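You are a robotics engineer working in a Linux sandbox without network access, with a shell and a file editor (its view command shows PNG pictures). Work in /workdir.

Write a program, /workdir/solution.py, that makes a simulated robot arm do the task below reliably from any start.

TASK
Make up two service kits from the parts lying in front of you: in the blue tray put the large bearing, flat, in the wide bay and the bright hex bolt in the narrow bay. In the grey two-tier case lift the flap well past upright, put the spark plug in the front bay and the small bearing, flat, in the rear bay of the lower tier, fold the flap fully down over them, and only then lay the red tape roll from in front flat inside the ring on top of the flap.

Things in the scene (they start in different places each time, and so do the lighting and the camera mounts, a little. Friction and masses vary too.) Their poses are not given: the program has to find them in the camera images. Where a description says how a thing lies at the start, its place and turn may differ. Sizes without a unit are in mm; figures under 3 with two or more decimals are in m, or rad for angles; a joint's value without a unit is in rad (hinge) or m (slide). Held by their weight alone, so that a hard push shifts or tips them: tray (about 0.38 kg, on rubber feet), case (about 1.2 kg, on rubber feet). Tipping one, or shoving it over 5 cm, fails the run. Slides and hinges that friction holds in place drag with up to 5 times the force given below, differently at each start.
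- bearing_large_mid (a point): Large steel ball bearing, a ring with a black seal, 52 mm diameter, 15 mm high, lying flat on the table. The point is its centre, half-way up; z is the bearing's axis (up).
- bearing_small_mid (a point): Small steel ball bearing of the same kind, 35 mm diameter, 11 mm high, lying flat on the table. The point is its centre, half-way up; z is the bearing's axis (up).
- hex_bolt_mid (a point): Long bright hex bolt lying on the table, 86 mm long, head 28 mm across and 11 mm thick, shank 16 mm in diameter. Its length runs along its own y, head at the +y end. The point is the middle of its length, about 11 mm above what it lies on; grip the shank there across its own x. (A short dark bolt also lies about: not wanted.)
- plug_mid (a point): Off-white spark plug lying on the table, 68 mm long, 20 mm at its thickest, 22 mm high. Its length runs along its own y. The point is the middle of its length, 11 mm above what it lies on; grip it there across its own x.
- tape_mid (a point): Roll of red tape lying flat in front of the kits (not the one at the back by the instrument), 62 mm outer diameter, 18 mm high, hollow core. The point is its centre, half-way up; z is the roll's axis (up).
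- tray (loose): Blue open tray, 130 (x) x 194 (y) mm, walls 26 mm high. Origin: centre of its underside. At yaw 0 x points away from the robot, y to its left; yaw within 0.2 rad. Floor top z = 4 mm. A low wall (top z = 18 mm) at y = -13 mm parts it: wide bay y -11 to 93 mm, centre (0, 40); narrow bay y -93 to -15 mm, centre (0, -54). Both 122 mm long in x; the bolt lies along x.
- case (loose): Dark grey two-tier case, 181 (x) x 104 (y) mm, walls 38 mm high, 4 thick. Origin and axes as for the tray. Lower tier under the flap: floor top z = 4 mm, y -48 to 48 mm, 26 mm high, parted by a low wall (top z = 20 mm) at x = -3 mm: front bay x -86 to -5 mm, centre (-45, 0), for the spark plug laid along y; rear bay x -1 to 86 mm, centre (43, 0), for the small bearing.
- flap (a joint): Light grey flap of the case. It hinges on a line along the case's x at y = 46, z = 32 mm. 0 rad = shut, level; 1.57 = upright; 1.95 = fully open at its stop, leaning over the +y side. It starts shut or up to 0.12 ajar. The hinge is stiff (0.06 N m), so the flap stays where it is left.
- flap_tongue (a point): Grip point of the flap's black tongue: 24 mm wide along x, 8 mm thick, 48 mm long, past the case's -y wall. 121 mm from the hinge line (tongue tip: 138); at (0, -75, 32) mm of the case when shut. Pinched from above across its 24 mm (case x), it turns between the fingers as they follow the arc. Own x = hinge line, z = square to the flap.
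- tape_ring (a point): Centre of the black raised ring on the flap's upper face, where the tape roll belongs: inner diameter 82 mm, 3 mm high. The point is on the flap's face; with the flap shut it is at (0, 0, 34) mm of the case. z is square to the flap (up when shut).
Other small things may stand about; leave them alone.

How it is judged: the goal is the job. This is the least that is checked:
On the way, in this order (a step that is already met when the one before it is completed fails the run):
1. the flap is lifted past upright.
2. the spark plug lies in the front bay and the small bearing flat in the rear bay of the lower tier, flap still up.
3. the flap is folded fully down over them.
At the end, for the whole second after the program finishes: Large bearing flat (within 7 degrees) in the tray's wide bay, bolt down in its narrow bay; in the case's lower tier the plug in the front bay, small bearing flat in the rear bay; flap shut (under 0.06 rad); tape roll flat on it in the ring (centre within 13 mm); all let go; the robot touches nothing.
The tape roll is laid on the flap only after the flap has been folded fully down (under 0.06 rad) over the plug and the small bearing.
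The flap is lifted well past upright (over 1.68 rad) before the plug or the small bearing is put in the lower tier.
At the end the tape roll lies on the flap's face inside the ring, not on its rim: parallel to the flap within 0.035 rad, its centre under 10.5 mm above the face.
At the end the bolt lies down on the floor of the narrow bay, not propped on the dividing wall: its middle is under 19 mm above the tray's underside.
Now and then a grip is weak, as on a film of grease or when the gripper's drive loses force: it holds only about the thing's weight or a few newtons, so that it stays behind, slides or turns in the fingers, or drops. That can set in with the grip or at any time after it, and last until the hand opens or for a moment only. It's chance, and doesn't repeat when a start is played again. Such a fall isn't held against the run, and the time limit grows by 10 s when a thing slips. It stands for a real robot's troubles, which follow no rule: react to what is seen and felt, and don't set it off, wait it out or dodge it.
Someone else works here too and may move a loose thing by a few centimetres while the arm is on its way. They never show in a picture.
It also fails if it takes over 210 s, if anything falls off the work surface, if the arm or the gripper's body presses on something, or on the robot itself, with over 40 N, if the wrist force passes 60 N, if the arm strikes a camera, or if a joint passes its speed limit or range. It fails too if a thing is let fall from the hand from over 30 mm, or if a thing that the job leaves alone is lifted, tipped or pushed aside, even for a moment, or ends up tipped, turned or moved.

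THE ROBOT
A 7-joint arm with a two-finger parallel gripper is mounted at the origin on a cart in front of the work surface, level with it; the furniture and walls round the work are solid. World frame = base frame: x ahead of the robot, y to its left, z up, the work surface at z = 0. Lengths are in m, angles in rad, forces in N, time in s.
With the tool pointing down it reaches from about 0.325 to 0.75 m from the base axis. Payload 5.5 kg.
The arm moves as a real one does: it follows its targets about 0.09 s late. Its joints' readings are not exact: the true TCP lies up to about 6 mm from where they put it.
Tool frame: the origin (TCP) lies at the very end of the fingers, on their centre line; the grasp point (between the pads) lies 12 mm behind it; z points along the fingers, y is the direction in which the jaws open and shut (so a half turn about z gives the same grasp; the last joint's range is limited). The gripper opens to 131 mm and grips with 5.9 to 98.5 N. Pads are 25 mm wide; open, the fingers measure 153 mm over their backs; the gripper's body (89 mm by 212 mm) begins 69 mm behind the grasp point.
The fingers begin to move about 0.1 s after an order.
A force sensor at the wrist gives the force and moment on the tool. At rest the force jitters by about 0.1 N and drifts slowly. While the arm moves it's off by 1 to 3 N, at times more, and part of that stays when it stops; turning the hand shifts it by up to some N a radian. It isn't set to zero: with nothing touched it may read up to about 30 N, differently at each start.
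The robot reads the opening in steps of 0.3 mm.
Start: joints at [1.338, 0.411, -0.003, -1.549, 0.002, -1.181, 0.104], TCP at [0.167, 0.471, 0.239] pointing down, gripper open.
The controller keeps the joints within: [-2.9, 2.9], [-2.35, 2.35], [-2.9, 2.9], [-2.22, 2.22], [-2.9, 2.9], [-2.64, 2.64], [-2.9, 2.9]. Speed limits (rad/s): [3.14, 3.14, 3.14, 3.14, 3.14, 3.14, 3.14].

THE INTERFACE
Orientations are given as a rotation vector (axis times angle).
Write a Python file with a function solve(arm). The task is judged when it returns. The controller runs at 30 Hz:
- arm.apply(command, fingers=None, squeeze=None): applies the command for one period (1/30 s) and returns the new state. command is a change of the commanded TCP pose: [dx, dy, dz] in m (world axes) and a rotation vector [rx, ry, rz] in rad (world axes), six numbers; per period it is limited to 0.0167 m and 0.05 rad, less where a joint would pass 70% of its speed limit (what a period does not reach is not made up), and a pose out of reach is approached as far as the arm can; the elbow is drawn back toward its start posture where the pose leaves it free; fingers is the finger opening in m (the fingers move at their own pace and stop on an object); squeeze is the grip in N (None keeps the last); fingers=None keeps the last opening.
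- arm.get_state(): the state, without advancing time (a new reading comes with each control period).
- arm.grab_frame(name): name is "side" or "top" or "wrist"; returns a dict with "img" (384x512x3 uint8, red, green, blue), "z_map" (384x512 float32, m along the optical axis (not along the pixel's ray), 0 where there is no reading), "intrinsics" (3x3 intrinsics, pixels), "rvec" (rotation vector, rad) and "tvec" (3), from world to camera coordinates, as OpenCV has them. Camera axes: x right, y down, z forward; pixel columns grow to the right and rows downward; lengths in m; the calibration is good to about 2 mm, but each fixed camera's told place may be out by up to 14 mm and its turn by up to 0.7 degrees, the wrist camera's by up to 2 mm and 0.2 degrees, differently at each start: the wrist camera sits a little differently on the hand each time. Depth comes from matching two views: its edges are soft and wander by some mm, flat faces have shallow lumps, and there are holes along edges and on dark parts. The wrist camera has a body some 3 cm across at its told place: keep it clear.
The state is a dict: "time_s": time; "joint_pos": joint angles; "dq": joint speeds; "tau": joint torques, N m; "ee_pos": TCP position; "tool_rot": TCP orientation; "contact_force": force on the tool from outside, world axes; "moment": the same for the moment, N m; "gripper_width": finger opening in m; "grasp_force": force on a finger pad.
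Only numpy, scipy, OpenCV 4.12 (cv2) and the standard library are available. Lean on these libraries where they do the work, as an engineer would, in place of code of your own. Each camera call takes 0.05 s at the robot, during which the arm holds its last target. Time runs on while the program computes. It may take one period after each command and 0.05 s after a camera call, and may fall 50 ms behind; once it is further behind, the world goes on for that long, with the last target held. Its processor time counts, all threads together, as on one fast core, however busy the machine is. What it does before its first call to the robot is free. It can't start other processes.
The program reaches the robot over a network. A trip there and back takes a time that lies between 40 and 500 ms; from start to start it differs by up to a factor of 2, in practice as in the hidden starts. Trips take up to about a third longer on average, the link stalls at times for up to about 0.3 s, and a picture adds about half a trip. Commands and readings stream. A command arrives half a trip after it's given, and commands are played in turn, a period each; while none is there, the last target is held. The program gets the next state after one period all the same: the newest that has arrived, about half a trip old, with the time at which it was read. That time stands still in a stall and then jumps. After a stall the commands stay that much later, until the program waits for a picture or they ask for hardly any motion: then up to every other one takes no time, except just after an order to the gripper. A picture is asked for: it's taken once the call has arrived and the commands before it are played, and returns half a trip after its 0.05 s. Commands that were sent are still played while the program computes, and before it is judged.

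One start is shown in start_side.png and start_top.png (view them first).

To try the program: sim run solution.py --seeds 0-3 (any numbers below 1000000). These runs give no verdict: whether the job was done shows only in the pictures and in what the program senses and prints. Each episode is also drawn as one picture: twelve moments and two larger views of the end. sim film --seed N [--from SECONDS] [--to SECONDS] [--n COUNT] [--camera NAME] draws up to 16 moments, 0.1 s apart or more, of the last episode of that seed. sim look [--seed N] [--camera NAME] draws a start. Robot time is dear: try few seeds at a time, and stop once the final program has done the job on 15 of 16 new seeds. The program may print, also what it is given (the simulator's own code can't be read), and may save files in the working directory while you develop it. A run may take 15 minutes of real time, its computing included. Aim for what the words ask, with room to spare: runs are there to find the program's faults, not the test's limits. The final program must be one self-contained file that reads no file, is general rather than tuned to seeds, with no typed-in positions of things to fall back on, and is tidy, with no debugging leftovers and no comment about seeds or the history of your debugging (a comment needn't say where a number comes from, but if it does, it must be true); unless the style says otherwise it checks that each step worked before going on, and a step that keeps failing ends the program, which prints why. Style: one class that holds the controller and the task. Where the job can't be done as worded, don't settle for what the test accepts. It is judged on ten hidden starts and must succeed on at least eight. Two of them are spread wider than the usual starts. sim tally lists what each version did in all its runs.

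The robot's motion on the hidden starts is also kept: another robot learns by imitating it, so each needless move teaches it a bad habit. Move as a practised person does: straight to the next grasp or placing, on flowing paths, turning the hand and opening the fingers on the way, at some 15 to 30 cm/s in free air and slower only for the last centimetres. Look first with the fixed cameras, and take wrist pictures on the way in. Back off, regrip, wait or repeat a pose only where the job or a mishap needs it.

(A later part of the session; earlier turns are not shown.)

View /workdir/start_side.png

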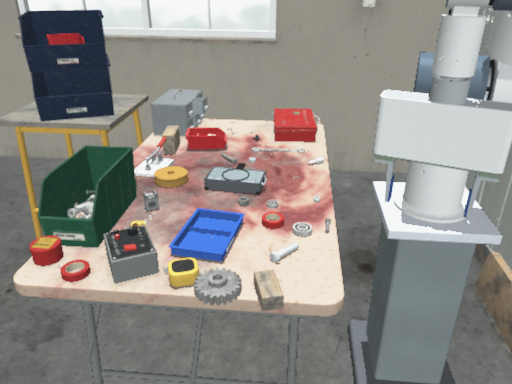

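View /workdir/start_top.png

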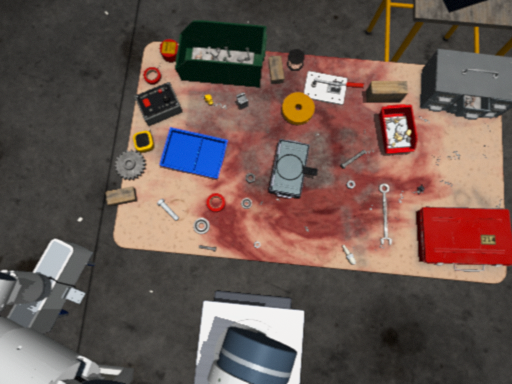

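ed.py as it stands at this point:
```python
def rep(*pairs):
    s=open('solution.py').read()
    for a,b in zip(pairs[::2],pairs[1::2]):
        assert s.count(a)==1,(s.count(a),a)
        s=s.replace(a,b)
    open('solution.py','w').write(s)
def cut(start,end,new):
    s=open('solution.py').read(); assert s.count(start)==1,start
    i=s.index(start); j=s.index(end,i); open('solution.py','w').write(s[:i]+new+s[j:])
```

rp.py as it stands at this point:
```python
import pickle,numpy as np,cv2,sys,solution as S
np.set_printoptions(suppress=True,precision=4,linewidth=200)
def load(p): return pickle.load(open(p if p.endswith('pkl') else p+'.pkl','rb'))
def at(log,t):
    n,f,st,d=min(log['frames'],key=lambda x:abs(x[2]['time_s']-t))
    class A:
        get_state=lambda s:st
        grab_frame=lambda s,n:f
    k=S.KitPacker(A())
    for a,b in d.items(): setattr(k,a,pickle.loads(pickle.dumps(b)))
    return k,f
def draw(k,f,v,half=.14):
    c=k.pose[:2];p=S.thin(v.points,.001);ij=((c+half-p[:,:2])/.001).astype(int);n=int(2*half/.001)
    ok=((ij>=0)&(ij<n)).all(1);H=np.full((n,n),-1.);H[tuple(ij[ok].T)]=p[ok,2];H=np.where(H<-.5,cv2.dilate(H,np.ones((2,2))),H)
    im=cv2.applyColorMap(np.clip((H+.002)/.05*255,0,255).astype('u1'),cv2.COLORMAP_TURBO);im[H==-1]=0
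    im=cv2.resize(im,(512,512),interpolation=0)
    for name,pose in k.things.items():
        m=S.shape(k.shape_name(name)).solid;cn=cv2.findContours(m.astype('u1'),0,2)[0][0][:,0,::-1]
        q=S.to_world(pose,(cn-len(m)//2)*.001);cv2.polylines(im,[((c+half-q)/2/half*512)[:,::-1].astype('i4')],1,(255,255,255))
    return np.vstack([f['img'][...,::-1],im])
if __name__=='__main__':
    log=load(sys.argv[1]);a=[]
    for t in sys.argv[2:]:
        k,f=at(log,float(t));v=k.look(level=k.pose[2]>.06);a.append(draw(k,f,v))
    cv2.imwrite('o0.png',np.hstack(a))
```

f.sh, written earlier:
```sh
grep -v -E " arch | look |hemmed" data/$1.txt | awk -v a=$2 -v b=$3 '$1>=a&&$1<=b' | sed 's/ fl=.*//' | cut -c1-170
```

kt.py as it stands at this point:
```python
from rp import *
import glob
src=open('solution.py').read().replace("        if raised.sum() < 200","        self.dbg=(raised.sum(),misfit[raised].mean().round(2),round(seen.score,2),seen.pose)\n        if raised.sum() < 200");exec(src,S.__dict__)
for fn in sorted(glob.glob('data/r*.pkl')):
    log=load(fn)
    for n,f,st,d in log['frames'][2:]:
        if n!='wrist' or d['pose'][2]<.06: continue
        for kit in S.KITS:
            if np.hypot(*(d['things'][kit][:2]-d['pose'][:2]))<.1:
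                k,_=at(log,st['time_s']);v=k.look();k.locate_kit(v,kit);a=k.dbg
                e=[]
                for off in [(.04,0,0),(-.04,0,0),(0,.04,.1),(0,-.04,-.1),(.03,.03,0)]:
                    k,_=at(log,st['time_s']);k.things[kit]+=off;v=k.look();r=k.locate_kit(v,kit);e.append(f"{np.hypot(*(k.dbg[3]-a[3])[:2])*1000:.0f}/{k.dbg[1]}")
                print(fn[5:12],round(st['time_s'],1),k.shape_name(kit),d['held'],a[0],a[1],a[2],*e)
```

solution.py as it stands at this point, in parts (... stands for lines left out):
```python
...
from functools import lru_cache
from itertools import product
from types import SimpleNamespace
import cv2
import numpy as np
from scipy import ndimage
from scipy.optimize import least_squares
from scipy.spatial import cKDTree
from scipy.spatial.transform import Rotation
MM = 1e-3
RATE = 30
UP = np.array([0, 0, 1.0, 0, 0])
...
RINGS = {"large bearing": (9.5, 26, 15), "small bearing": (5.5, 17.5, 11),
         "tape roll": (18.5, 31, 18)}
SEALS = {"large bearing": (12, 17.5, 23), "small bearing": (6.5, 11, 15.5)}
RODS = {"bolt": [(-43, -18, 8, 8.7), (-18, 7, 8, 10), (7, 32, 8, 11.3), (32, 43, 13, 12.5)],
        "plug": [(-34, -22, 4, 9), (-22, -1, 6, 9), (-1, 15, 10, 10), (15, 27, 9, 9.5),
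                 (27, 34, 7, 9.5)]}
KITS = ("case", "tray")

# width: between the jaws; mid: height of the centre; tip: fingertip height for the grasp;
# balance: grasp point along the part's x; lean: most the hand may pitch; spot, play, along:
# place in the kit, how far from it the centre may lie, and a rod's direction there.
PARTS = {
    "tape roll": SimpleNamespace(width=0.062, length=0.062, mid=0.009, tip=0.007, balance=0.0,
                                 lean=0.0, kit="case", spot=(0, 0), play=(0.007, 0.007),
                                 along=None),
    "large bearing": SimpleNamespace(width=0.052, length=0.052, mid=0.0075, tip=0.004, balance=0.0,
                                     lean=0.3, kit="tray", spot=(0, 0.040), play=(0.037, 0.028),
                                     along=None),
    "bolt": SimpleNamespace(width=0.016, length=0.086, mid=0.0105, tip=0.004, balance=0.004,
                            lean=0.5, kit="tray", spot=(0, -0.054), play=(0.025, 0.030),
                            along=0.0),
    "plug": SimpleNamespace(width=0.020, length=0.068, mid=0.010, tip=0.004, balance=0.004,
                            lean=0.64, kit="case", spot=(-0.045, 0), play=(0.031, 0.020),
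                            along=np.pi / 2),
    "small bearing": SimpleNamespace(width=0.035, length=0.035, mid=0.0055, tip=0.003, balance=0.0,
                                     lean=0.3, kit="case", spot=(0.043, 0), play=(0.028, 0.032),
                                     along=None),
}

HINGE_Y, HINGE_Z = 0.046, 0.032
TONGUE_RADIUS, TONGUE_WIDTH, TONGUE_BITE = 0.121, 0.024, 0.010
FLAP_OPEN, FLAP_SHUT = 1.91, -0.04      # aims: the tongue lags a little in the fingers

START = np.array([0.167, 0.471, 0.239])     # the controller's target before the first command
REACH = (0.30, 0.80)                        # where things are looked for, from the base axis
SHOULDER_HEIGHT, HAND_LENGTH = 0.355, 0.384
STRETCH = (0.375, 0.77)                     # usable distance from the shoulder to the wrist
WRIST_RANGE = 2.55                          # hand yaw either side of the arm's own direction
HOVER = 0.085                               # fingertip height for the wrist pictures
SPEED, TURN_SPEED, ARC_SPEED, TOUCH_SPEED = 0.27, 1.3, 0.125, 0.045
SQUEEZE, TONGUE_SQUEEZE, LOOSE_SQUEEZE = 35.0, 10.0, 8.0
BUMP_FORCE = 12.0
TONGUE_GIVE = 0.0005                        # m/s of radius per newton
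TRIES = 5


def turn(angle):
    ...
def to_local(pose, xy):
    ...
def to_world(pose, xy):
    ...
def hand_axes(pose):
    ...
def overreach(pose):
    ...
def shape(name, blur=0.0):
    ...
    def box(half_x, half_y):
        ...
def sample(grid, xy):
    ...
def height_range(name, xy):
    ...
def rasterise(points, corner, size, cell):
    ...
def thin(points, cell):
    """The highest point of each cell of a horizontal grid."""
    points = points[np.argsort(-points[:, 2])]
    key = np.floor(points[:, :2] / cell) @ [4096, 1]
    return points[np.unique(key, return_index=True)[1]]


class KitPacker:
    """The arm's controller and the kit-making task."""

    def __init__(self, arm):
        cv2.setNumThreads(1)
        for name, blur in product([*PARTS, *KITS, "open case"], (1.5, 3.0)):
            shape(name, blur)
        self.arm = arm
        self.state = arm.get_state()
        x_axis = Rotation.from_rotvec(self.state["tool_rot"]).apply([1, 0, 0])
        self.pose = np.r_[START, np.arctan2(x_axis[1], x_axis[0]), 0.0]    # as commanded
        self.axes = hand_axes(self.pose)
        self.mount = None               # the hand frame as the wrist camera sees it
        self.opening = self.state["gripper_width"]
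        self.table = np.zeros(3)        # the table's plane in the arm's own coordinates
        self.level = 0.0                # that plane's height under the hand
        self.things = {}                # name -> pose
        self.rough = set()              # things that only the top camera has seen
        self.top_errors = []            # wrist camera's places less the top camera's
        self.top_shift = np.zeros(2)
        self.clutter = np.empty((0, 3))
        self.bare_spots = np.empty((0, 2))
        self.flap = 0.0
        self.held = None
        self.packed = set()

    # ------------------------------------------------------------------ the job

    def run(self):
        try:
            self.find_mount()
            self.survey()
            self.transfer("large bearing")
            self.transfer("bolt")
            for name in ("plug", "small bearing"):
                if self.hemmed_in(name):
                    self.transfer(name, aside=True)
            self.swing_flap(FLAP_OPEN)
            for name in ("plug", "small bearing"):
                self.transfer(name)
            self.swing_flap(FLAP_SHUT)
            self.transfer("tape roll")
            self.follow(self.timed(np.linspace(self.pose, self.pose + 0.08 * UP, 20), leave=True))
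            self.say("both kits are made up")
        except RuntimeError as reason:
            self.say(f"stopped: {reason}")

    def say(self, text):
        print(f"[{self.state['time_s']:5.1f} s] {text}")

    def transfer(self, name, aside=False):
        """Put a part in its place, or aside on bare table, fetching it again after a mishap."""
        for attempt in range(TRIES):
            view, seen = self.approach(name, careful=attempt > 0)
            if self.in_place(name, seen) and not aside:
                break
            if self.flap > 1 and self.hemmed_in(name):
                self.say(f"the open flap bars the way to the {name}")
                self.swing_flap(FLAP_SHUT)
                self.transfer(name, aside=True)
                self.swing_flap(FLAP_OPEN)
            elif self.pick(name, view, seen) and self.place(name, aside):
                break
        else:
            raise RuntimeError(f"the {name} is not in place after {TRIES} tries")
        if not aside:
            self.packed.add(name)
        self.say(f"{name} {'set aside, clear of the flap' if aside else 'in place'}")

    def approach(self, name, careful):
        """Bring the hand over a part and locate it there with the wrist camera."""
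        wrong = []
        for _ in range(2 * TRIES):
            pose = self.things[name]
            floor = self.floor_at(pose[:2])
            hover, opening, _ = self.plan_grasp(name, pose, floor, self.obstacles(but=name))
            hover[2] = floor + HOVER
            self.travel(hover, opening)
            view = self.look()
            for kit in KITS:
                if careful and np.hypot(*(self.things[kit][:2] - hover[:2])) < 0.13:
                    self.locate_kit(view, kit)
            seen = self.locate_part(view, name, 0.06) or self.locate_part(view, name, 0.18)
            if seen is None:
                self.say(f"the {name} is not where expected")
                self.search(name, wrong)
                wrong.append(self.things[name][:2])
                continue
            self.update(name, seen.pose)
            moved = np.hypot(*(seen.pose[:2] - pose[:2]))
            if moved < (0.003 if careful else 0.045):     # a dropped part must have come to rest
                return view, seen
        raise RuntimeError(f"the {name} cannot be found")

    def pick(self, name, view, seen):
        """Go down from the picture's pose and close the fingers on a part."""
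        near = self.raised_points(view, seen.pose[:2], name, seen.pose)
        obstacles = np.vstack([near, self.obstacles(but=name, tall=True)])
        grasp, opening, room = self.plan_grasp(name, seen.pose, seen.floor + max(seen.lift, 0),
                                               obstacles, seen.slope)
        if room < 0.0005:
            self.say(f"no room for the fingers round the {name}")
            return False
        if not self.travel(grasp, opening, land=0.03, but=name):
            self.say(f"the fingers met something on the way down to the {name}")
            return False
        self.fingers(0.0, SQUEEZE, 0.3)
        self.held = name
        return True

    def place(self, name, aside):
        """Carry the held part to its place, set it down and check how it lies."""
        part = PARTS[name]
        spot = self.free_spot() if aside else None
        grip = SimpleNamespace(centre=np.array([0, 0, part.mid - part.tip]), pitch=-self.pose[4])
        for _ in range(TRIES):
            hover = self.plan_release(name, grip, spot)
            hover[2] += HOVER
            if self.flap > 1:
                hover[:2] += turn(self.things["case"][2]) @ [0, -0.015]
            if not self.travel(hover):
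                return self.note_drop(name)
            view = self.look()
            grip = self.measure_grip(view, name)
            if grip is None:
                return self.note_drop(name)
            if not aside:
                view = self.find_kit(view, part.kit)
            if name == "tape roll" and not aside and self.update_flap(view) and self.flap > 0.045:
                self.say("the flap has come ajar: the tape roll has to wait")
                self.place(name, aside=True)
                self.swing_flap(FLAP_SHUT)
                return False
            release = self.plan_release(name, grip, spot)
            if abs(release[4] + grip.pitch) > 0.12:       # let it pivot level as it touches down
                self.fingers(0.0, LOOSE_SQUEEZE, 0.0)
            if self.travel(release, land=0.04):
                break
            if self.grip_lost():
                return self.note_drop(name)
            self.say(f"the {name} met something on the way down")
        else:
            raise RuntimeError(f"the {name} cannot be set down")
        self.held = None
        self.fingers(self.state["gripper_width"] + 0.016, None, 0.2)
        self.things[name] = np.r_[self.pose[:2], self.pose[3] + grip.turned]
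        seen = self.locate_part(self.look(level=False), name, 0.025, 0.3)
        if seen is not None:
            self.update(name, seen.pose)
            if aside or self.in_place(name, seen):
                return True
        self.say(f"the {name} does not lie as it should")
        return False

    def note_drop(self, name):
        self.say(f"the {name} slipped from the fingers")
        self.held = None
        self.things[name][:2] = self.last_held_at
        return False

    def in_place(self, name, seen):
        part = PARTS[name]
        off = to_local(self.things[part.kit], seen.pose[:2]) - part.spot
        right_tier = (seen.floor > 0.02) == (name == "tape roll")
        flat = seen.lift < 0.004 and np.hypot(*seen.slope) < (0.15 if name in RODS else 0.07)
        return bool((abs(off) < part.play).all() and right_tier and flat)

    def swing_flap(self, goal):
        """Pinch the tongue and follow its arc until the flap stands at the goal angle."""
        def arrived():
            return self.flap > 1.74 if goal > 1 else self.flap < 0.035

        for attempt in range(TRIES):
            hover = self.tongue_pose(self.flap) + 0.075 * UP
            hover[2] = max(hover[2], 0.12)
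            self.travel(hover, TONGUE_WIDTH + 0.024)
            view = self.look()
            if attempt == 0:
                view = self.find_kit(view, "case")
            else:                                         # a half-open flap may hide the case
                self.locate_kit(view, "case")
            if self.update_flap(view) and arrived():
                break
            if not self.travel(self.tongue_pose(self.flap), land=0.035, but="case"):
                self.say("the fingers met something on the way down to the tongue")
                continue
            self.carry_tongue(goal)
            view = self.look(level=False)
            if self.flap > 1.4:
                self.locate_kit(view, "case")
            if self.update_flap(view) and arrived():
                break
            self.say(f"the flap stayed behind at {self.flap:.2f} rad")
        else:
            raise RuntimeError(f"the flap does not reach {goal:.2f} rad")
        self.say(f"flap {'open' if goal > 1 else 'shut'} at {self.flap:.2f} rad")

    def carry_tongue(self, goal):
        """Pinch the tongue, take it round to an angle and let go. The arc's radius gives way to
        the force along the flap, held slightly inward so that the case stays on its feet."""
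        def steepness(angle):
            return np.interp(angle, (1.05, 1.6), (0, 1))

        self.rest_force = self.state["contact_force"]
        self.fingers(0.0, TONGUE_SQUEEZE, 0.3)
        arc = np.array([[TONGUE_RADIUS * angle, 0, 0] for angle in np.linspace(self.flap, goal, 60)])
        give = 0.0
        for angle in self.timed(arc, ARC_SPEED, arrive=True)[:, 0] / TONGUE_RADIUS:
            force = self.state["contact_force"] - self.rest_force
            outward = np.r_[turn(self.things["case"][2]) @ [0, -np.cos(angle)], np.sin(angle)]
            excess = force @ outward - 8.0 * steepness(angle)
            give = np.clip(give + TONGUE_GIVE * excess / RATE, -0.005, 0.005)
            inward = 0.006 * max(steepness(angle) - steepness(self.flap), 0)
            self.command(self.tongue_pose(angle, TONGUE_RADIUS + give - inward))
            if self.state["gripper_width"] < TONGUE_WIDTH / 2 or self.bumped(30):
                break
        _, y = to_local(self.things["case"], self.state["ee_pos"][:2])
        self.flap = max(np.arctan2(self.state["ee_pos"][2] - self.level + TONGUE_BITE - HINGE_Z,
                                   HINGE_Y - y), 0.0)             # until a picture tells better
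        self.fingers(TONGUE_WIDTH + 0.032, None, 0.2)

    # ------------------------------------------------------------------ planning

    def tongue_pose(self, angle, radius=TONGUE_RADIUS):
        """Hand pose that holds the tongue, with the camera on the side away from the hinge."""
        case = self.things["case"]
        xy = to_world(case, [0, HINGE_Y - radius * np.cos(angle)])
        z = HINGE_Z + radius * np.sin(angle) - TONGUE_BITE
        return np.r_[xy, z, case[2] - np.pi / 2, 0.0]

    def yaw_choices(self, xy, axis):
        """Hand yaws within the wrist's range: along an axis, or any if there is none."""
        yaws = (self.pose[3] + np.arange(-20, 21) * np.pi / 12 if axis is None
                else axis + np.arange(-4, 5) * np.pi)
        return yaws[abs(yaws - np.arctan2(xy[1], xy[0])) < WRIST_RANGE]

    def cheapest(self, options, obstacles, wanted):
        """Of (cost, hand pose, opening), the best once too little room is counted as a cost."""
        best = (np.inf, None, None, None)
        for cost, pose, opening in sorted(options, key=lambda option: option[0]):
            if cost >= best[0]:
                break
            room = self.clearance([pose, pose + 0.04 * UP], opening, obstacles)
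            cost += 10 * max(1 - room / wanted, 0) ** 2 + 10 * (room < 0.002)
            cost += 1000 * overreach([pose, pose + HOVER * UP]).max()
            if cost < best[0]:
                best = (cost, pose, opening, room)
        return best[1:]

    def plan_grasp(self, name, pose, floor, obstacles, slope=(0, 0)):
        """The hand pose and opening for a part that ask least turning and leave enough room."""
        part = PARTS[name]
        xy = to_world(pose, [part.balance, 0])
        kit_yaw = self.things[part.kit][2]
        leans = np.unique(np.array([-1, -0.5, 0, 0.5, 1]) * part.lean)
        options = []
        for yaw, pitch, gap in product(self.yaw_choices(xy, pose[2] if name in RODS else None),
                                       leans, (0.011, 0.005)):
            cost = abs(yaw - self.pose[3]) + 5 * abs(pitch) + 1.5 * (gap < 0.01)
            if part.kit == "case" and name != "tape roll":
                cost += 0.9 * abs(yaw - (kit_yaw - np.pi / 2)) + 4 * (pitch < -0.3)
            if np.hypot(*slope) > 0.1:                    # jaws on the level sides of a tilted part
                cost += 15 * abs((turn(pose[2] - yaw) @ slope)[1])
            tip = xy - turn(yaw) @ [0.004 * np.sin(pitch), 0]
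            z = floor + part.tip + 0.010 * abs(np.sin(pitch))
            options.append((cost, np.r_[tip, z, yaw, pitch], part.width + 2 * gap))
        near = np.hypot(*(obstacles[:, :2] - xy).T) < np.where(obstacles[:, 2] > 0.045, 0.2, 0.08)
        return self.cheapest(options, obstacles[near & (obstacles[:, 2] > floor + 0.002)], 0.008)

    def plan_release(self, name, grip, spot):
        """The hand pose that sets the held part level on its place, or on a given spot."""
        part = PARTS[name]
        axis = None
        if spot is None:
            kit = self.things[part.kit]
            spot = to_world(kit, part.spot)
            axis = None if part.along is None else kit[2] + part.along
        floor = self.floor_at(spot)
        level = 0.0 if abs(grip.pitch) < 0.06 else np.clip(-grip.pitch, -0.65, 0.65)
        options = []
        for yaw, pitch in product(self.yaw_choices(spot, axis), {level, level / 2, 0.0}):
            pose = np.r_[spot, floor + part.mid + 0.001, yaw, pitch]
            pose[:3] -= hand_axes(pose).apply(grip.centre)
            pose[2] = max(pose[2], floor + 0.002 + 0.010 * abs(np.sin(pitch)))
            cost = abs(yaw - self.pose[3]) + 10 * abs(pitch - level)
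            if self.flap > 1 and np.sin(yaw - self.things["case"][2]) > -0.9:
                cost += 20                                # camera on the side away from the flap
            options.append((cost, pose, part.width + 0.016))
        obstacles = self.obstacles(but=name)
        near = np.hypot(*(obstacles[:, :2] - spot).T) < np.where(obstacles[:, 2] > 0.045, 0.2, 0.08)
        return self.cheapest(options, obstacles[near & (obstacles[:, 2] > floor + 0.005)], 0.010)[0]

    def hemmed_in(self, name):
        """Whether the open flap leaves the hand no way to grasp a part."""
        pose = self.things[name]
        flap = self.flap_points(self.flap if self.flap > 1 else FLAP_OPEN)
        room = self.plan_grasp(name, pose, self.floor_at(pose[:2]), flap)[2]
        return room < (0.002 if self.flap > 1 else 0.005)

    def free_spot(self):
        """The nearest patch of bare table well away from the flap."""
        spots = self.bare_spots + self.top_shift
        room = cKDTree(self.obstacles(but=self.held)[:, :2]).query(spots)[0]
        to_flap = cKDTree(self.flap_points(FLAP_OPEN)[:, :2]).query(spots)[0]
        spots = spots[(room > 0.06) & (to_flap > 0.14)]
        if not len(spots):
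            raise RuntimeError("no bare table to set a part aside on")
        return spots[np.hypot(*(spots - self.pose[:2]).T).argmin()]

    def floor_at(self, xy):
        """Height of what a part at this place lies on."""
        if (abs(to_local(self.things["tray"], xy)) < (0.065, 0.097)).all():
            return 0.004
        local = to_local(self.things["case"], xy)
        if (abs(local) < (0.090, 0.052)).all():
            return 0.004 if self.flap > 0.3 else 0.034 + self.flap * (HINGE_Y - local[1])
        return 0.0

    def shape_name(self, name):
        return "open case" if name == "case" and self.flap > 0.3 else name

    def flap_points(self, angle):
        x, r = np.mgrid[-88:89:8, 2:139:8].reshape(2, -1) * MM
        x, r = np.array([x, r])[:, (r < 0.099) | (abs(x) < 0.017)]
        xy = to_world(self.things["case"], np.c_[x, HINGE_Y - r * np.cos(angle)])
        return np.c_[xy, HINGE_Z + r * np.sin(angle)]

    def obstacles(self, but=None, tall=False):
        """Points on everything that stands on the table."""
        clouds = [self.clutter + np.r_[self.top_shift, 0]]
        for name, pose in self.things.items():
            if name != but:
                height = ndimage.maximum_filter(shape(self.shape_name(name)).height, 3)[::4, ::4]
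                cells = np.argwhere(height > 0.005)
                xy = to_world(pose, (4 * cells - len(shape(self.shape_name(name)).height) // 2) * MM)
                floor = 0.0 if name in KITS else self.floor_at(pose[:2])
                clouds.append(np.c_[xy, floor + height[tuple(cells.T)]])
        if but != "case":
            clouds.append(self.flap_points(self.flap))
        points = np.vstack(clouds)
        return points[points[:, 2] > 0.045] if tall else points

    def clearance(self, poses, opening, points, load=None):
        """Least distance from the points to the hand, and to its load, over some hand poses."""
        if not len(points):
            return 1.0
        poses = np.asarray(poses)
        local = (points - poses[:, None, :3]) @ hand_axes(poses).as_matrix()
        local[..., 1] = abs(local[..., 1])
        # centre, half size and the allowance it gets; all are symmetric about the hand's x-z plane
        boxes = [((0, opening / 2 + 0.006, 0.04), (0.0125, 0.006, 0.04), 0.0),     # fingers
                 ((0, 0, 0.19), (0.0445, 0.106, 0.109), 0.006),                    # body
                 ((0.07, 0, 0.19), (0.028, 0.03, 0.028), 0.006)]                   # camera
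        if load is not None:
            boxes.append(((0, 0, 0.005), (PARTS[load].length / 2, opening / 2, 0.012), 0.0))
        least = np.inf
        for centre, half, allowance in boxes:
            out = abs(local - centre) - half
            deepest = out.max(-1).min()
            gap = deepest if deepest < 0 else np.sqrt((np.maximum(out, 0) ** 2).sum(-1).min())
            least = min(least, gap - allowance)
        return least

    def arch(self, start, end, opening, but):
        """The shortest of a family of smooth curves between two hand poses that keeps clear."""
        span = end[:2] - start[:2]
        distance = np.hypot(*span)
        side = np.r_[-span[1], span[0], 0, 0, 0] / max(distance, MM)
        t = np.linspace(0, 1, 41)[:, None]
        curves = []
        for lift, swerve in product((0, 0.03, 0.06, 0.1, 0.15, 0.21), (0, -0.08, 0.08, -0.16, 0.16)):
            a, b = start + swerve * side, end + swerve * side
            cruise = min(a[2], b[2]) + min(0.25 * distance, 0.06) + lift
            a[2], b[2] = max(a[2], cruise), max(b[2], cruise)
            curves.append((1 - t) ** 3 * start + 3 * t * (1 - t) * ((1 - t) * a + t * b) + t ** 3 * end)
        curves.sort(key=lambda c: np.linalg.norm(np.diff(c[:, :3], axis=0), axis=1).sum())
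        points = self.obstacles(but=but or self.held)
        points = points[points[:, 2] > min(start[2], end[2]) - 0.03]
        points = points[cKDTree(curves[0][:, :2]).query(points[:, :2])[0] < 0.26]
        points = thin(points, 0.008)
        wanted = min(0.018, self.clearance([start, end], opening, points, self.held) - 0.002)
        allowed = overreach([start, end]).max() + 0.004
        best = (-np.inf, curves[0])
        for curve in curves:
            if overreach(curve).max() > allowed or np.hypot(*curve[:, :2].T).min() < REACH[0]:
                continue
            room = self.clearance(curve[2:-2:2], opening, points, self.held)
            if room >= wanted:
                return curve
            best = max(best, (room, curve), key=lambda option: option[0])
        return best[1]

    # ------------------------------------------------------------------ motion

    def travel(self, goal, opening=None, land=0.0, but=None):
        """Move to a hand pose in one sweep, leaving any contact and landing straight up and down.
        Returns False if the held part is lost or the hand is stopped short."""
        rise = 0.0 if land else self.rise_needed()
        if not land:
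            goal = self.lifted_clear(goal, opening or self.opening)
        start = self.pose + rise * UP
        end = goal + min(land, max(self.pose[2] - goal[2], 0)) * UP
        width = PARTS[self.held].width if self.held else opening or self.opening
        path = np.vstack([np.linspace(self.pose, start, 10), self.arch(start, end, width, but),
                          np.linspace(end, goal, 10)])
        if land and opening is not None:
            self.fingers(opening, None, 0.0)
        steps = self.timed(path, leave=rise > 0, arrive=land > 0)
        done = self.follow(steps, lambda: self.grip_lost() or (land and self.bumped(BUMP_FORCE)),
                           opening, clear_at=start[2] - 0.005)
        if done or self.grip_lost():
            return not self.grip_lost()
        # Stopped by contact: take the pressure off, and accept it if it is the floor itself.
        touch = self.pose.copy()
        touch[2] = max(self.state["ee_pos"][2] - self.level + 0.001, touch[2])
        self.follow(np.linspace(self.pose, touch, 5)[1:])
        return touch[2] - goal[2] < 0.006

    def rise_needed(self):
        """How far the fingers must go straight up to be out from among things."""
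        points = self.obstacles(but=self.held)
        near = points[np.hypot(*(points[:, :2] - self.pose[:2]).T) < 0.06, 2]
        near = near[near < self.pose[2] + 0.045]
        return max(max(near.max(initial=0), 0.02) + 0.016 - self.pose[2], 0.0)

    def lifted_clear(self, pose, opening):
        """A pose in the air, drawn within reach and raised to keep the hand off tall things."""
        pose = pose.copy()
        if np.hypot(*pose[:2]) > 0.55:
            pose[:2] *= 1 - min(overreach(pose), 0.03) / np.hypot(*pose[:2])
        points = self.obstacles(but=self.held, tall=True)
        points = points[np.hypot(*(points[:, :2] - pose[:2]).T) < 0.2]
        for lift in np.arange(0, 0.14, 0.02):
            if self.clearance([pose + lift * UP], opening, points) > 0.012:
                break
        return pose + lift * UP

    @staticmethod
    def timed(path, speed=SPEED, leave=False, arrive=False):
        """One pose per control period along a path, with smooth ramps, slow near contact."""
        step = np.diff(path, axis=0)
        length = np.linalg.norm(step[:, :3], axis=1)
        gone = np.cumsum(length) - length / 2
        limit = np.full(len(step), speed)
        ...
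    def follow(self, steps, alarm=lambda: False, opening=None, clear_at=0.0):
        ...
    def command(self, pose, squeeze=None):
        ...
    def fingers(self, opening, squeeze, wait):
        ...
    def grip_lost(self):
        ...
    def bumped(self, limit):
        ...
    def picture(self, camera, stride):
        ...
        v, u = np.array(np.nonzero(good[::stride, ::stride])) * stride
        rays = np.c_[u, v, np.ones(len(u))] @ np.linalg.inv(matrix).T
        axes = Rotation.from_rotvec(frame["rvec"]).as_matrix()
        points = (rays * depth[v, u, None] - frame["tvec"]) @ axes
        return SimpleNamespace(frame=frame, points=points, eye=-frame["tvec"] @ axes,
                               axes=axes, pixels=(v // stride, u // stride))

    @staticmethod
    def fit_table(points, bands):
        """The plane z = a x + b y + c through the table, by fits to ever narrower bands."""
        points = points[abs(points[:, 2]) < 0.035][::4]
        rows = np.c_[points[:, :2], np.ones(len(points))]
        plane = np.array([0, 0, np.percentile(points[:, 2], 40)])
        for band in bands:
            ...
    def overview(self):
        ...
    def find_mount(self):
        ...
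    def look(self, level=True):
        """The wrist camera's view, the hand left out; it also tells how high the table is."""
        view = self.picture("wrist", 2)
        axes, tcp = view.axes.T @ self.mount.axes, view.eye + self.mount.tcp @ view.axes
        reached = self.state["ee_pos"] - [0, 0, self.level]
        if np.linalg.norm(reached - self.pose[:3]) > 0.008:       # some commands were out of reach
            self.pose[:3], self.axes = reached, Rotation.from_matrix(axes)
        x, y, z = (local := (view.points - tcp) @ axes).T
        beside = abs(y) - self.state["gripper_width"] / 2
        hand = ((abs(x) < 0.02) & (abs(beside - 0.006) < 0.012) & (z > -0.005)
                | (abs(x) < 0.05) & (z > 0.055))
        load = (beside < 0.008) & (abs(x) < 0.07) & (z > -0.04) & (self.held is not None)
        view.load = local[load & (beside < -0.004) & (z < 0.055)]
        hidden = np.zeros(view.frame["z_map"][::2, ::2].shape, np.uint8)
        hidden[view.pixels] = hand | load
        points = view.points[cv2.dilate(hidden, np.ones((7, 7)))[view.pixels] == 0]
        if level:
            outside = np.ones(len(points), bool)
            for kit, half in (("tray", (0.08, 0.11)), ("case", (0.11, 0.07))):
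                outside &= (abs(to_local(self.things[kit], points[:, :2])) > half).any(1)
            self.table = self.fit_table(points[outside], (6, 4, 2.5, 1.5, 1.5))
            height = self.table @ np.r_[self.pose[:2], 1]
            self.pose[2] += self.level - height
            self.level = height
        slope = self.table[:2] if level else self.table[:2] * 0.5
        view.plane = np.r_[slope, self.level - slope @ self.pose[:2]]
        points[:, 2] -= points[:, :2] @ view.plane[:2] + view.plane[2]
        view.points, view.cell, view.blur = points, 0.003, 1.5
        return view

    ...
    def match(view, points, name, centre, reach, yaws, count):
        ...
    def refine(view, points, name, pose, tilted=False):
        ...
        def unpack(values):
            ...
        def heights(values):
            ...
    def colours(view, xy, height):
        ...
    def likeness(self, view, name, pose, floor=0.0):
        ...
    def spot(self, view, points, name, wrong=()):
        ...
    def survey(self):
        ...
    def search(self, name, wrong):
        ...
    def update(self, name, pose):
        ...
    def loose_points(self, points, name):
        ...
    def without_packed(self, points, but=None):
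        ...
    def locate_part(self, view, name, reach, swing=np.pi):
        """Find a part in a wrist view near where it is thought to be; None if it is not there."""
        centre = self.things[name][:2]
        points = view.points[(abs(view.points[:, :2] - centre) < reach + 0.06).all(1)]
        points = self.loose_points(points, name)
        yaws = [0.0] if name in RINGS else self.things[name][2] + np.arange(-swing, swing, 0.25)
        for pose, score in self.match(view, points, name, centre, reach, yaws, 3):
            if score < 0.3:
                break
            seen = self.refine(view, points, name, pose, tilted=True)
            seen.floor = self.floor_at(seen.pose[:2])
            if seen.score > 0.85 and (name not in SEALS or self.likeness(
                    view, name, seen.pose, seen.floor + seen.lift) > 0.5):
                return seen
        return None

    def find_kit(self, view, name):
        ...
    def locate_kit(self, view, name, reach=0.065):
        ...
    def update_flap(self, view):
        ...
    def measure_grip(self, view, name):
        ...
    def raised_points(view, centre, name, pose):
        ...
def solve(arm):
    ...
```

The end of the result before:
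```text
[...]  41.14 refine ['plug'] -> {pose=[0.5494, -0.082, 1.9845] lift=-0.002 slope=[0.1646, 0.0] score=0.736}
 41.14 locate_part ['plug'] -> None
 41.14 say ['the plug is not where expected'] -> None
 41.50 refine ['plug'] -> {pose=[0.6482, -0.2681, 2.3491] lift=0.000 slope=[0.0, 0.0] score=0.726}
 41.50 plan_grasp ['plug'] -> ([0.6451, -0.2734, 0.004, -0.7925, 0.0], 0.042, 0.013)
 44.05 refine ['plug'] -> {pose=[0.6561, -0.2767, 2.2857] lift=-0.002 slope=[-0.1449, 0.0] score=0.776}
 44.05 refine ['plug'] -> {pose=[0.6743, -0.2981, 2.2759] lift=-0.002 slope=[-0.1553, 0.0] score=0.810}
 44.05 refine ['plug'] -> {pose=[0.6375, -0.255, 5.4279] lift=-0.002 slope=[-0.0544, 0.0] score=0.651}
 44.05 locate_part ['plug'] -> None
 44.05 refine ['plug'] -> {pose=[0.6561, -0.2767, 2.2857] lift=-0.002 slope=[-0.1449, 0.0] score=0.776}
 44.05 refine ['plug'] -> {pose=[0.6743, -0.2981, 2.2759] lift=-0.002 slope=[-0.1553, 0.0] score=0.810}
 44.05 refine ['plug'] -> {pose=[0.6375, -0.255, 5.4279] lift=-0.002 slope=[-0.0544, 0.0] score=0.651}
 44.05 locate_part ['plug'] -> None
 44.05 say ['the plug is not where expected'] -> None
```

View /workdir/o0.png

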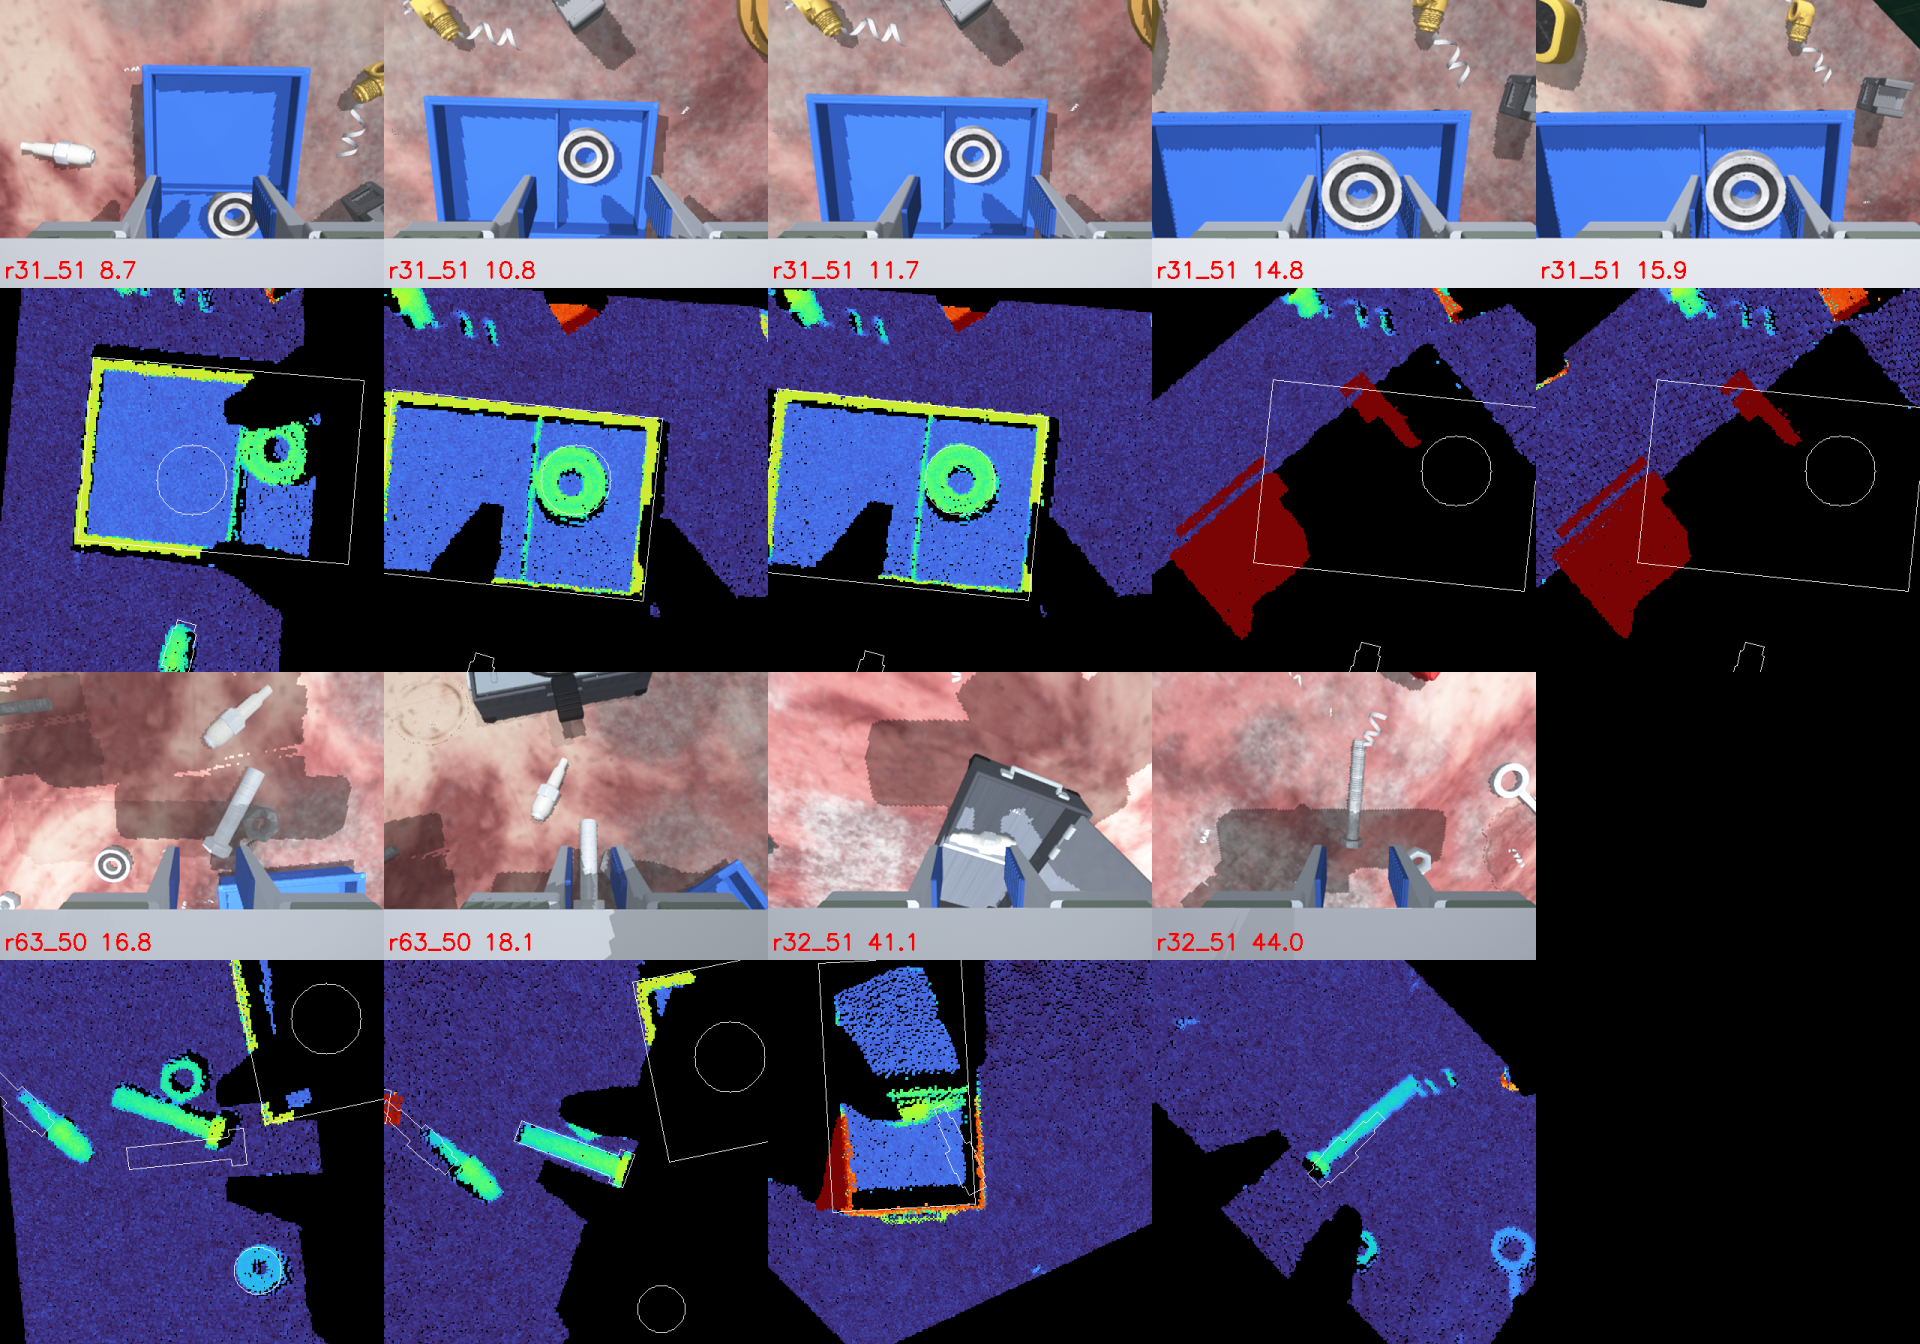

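```bash
cd /workdir; python3 - <<'E'
from ed import *
cut('    def approach(self','    def place(self','''    def approach(self, name, careful):
        """Bring the hand over a part and locate it there with the wrist camera."""
        wrong = []
        for _ in range(2 * TRIES):
            pose = self.things[name]
            floor = self.floor_at(pose[:2])
            if name == self.dropped:                      # take a wide view of where it fell
                yaws = self.yaw_choices(pose[:2], None)
                yaw = yaws[abs(yaws - self.pose[3]).argmin()]
                hover, opening = np.r_[pose[:2], 0.13, yaw, 0], 0.09
            else:
                hover, opening, _ = self.plan_grasp(name, pose, floor, self.obstacles(but=name))
                hover[2] = floor + HOVER
            self.dropped = None
            self.travel(hover, opening)
            view = self.look()
            for kit in KITS:
                if careful and np.hypot(*(self.things[kit][:2] - hover[:2])) < 0.13:
                    self.locate_kit(view, kit)
            seen = self.locate_part(view, name, 0.06) or self.locate_part(view, name, 0.2)
            if seen is None:
                self.say(f"the {name} is not where expected")
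                self.search(name, wrong)
                wrong.append(self.things[name][:2])
                continue
            self.update(name, seen.pose)
            moved = np.hypot(*(seen.pose[:2] - pose[:2]))
            if moved < (0.006 if careful else 0.05):      # a dropped part must have come to rest
                return view, seen
        raise RuntimeError(f"the {name} cannot be found")

    def pick(self, name, view, seen):
        """Go down from the picture's pose and close the fingers on a part."""
        grasp, opening, room = self.plan_grasp(name, seen.pose, seen.floor + max(seen.lift, 0),
                                               self.surroundings(view, name), seen.slope)
        if room < 0.0005:
            self.say(f"no room for the fingers round the {name}")
            return False
        speed = SPEED
        if room < 0.005 or abs(grasp[4] - self.pose[4]) > 0.1 or seen.lift > 0.004:
            self.travel(grasp + 0.04 * UP, opening)       # a tight spot: line up, then feel the way
            speed = FEEL_SPEED
        if not self.travel(grasp, opening, land=0.03, but=name, speed=speed):
            self.say(f"the fingers met something on the way down to the {name}")
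            return False
        self.fingers(0.0, SQUEEZE, 0.3)
        self.held = name
        self.grip = SimpleNamespace(pitch=-grasp[4], centre=hand_axes(grasp).inv().apply(
            np.r_[seen.pose[:2], seen.floor + PARTS[name].mid] - grasp[:3]))
        return True

''')
rep('''        grip = SimpleNamespace(centre=np.array([0, 0, part.mid - part.tip]), pitch=-self.pose[4])
''','',
'hover = self.plan_release(name, grip, spot)','hover = self.plan_release(name, spot)',
'''            grip = self.measure_grip(view, name)
            if grip is None:
''','''            self.grip = self.measure_grip(view, name)
            if self.grip is None:
''','release = self.plan_release(name, grip, spot)','release = self.plan_release(name, spot)',
'abs(release[4] + grip.pitch)','abs(release[4] + self.grip.pitch)','+ grip.turned]','+ self.grip.turned]',
'''def plan_release(self, name, grip, spot):
        """The hand pose that sets the held part level on its place, or on a given spot."""
        part = PARTS[name]
''','''def plan_release(self, name, spot):
        """The hand pose that sets the held part level on its place, or on a given spot."""
        part, grip = PARTS[name], self.grip
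''',
'''        self.held = None
        self.packed = set()''','''        self.held = None
        self.grip = None                # the held part's centre and pitch in the hand frame
        self.last_held_at = None
        self.dropped = None
        self.packed = set()
        self.rest_force = self.state["contact_force"]''',
'''        self.held = None
        self.things[name][:2] = self.last_held_at''','''        self.held, self.dropped = None, name
        self.things[name][:2] = self.last_held_at''',
'SPEED, TURN_SPEED, ARC_SPEED, TOUCH_SPEED = 0.27, 1.3, 0.125, 0.045','SPEED, ARC_SPEED, TOUCH_SPEED, FEEL_SPEED = 0.27, 0.125, 0.045, 0.025\nTURN_SPEED = 1.3',
'land=0.0, but=None):','land=0.0, but=None, speed=SPEED):','self.timed(path, leave=rise > 0','self.timed(path, speed, leave=rise > 0',
'''            room = self.clearance([pose, pose + 0.04 * UP], opening, obstacles)
''','''            room = self.clearance([pose, pose + 0.04 * UP], opening, obstacles)
            between = hand_axes(pose).inv().apply(obstacles - pose[:3]) - [0, 0, 0.04]
            if (abs(between) < (0.0125, opening / 2, 0.04)).all(1).sum() > 2:
                room = min(room, 0.0)                     # the jaws would close on something else
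''',
'''        xy = to_world(pose, [part.balance, 0])
        kit_yaw''','''        xy = pose[:2]
        kit_yaw''',
'''        for yaw, pitch, gap in product(self.yaw_choices(xy, pose[2] if name in RODS else None),
                                       leans, (0.011, 0.005)):
            cost = abs(yaw - self.pose[3]) + 5 * abs(pitch) + 1.5 * (gap < 0.01)
''','''        for yaw, pitch, gap, hold in product(self.yaw_choices(xy, pose[2] if name in RODS else None),
                                             leans, (0.011, 0.005), part.holds):
            cost = (abs(yaw - self.pose[3]) + 5 * abs(pitch) + 1.5 * (gap < 0.01)
                    + 120 * abs(hold - part.holds[0]))
''',
'tip = xy - turn(yaw) @','tip = to_world(pose, [hold, 0]) - turn(yaw) @',
'# balance: grasp point along the part\'s x;','# holds: grasp points along its x, best first;',
'tip=0.007, balance=0.0,','tip=0.007, holds=(0,),','mid=0.0075, tip=0.004, balance=0.0,','mid=0.0075, tip=0.004, holds=(0,),',
'tip=0.003, balance=0.0,','tip=0.003, holds=(0,),',
'mid=0.0105, tip=0.004, balance=0.004,','mid=0.0105, tip=0.004, holds=(0.004, 0.015, -0.012, -0.027),',
'mid=0.010, tip=0.004, balance=0.004,','mid=0.010, tip=0.004, holds=(0.004, 0.016, 0.026, -0.006),',
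'(abs(x) < 0.07) & (z > -0.04)','(abs(x) < 0.08) & (z > -0.04)',
'''            if seen.score > 0.85 and (name not in SEALS or self.likeness(
''','''            # Other rods and rings lie on the table, but none in a kit, whose walls hide more.
            lowest = seen.lift - np.hypot(*seen.slope) * PARTS[name].length / 2
            fits = seen.score > (0.7 if seen.floor else 0.85) and lowest > -0.0045
            if fits and (name not in SEALS or self.likeness(
''')
cut('    @staticmethod\n    def raised_points','\n\ndef solve','''    def surroundings(self, view, name):
        """What stands round a part: as a wrist view shows it, and as known where it does not."""
        pose = self.things[name]
        points = view.points[(abs(view.points[:, :2] - pose[:2]) < 0.09).all(1)]
        points = points[sample(shape(name, 3.0).solid, to_local(pose, points[:, :2])) < 0.05]
        points = points[cKDTree(points).query(points, 5)[0][:, -1] < 0.004]
        known = self.obstacles(but=name)
        unseen = cKDTree(points[:, :2]).query(known[:, :2], distance_upper_bound=0.004)[0] > 0.004
        return np.vstack([thin(points[points[:, 2] > 0.005], 0.003), known[unseen | (known[:, 2] > 0.045)]])
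''')
E
cat > gt.py <<'E'
from rp import *
import glob,time
for fn in sorted(glob.glob('data/r*.pkl')):
    log=load(fn);ev=open(fn[:-3]+'txt').read().split('\n');out=[]
    for e in ev:
        if ' locate_part ' in e:
            t=float(e.split()[0]);name=e.split("['")[1].split("']")[0];k,f=at(log,t)
            if k.pose[2]<.07: continue
            v=k.look();s=k.locate_part(v,name,.06) or k.locate_part(v,name,.2)
            if s is None: out.append(f'{t:.0f}:{name[:5]} NONE');continue
            k.update(name,s.pose);t0=time.process_time();o=k.surroundings(v,name);g,op,room=k.plan_grasp(name,s.pose,s.floor,o,s.slope);t0=time.process_time()-t0
            low=s.lift-np.hypot(*s.slope)*S.PARTS[name].length/2
            out.append(f"{t:.0f}:{name[:5]} s{s.score:.2f} l{low*1e3:.0f} r{min(room,.099)*1e3:.0f}"+(f" dy{g[3]-k.pose[3]:.1f}" if abs(g[3]-k.pose[3])>.2 else '')+(f' p{g[4]:.1f}' if g[4] else '')+(f' h{S.to_local(s.pose,g[:2])[0]*1e3:.0f}' if abs(S.to_local(s.pose,g[:2])[0])>.0075 else '')+(f' T{t0:.2f}' if t0>.03 else ''))
    print(fn[5:12],' | '.join(out))
E
python3 gt.py; sh f.sh r81_502_1291_ 55 63 | grep -v likeness; python3 - <<'E'
from rp import *
log=load('data/r81_502_1291_');F=np.array([x[4]['contact_force'] for x in log['steps']]);F-=F[0];i=np.linalg.norm(F,axis=1).argmax();print(log['steps'][i][4]['time_s'],F[i],log['steps'][i][2])
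E
```

```text
r-5_501 3:large s0.97 l-0 r31 | 10:bolt s0.99 l-0 r99 | 25:plug s0.98 l0 r4 h26 | 32:small s0.96 l-1 r9 | 45:tape  s0.97 l1 r32
r19_526 5:large s0.96 l-1 r99 | 12:bolt s0.98 l0 r50 | 28:plug s0.98 l-0 r99 | 35:small s0.95 l-0 r23 | 49:tape  s0.96 l0 r43 | 55:tape  s0.96 l0 r3
r20_505 5:large s0.96 l-0 r99 | 13:bolt s0.97 l0 r99 | 30:plug s0.98 l1 r99 | 39:small s0.95 l-1 r32 | 52:tape  s0.96 l0 r17
r22_509 4:large s0.97 l-0 r31 | 11:bolt s0.97 l-0 r99 | 28:plug s0.98 l0 r99 | 36:small s0.95 l-0 r79 | 49:tape  s0.96 l0 r7 dy-0.3
r31_514 4:large s0.96 l-1 r10 | 9:large s0.97 l-1 r6 | 11:large s0.96 l-0 r3 dy1.3 p-0.3 T0.06 | 12:large s0.96 l-0 r2 dy-1.6 p0.1 T0.06
r32_514 5:large s0.96 l-0 r99 | 9:large s0.96 l-1 r10 | 10:large s0.96 l-0 r15 | 18:bolt s0.97 l0 r13 | 36:plug s0.98 l0 r25 | 41:plug NONE | 41:plug NONE | 44:plug NONE | 44:plug NONE | 51:plug s0.97 l1 r0 T0.06 | 52:plug s0.99 l0 r0 T0.05 | 54:small s0.96 l-1 r70 | 73:tape  s0.96 l0 r99 | 77:tape  s0.95 l1 r90 | 78:tape  s0.96 l0 r91
r52_485 5:large s0.96 l-1 r99 | 13:bolt s0.98 l-0 r13 | 29:plug s0.98 l-0 r68 | 37:small s0.95 l-1 r15
r54_515 4:large s0.96 l-1 r17 | 12:bolt s0.97 l0 r27 | 18:bolt s0.98 l0 r6 p-0.5 | 19:bolt s0.97 l0 r5 p-0.5 h13 | 30:plug s0.98 l-0 r99 | 41:small s0.94 l-1 r99 | 55:tape  s0.96 l0 r99
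r55_512 3:large s0.97 l-1 r99 | 12:bolt s0.98 l-0 r17 h-12 | 25:plug s0.96 l0 r15 | 32:small s0.95 l-0 r18 | 46:tape  s0.96 l0 r65
r55_528 3:large s0.97 l-1 r32 | 11:bolt s0.97 l0 r99 | 26:plug s0.98 l-0 r31 | 33:small s0.96 l-1 r22 | 46:tape  s0.95 l0 r97
r63_508 3:large s0.96 l-1 r15 dy-0.3 | 11:bolt s0.97 l-0 r99 | 17:bolt s0.89 l0 r1 dy-0.5 p0.2 h-26 T0.03 | 18:bolt s0.95 l-0 r4 h-27
r70_517 4:large s0.96 l-1 r13 | 12:bolt s0.97 l0 r28 | 26:plug s0.98 l0 r33 | 34:small s0.95 l-1 r7 | 37:small s0.95 l-0 r9 | 52:tape  s0.96 l0 r99
r72_514 3:large s0.97 l-1 r13 | 11:bolt s0.98 l0 r99 | 28:plug s0.98 l0 r29 | 37:small s0.94 l-0 r99 | 51:tape  s0.95 l0 r18
r81_502 4:large s0.96 l-1 r99 | 8:large s0.95 l-1 r16 dy-0.8 | 10:large s0.97 l-0 r12 | 11:large s0.96 l-1 r13 | 19:bolt s0.98 l0 r53 | 24:bolt s0.95 l-3 r26 dy0.2 | 25:bolt s0.98 l-0 r28 | 44:plug s0.98 l0 r29 | 53:small s0.95 l-0 r10 | 57:small NONE | 57:small NONE | 63:small s0.94 l-1 r10 | 64:small s0.94 l-1 r10 | 81:tape  s0.95 l0 r28
 55.98 say ['the small bearing slipped from the fingers'] -> None
 55.98 plan_grasp ['small bearing'] -> ([0.4514, 0.0168, 0.003, -1.2403, 0.0], 0.057, 0.009)
 57.45 locate_part ['small bearing'] -> None
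 57.45 refine ['small bearing'] -> {pose=[0.5699, 0.0582, 0.0] lift=0.004 slope=[-0.0578, -0.0987] score=0.828}
 57.45 refine ['small bearing'] -> {pose=[0.3118, -0.0083, 0.0] lift=-0.002 slope=[-0.1094, 0.4718] score=0.438}
 57.45 locate_part ['small bearing'] -> None
 57.45 say ['the small bearing is not where expected'] -> None
 60.74 refine ['small bearing'] -> {pose=[0.4251, 0.0738, 0.0] lift=0.000 slope=[0.0, 0.0] score=0.810}
 60.74 plan_grasp ['small bearing'] -> ([0.4292, 0.0745, 0.003, 0.4882, 0.0], 0.057, 0.010)
 62.88 refine ['small bearing'] -> {pose=[0.4255, 0.0728, 0.0] lift=-0.000 slope=[0.0182, 0.01] score=0.938}
 62.88 locate_part ['small bearing'] -> {pose=[0.4255, 0.0728, 0.0] lift=-0.000 slope=[0.0182, 0.01] score=0.938 floor=0.000}
 62.88 plan_grasp ['small bearing'] -> ([0.4255, 0.0728, 0.003, 0.4882, 0.0], 0.057, 0.010)
69.9583 [-15.8688   1.2143  33.7984] [ 0.6134 -0.106   0.018  -1.3444  0.    ]
```

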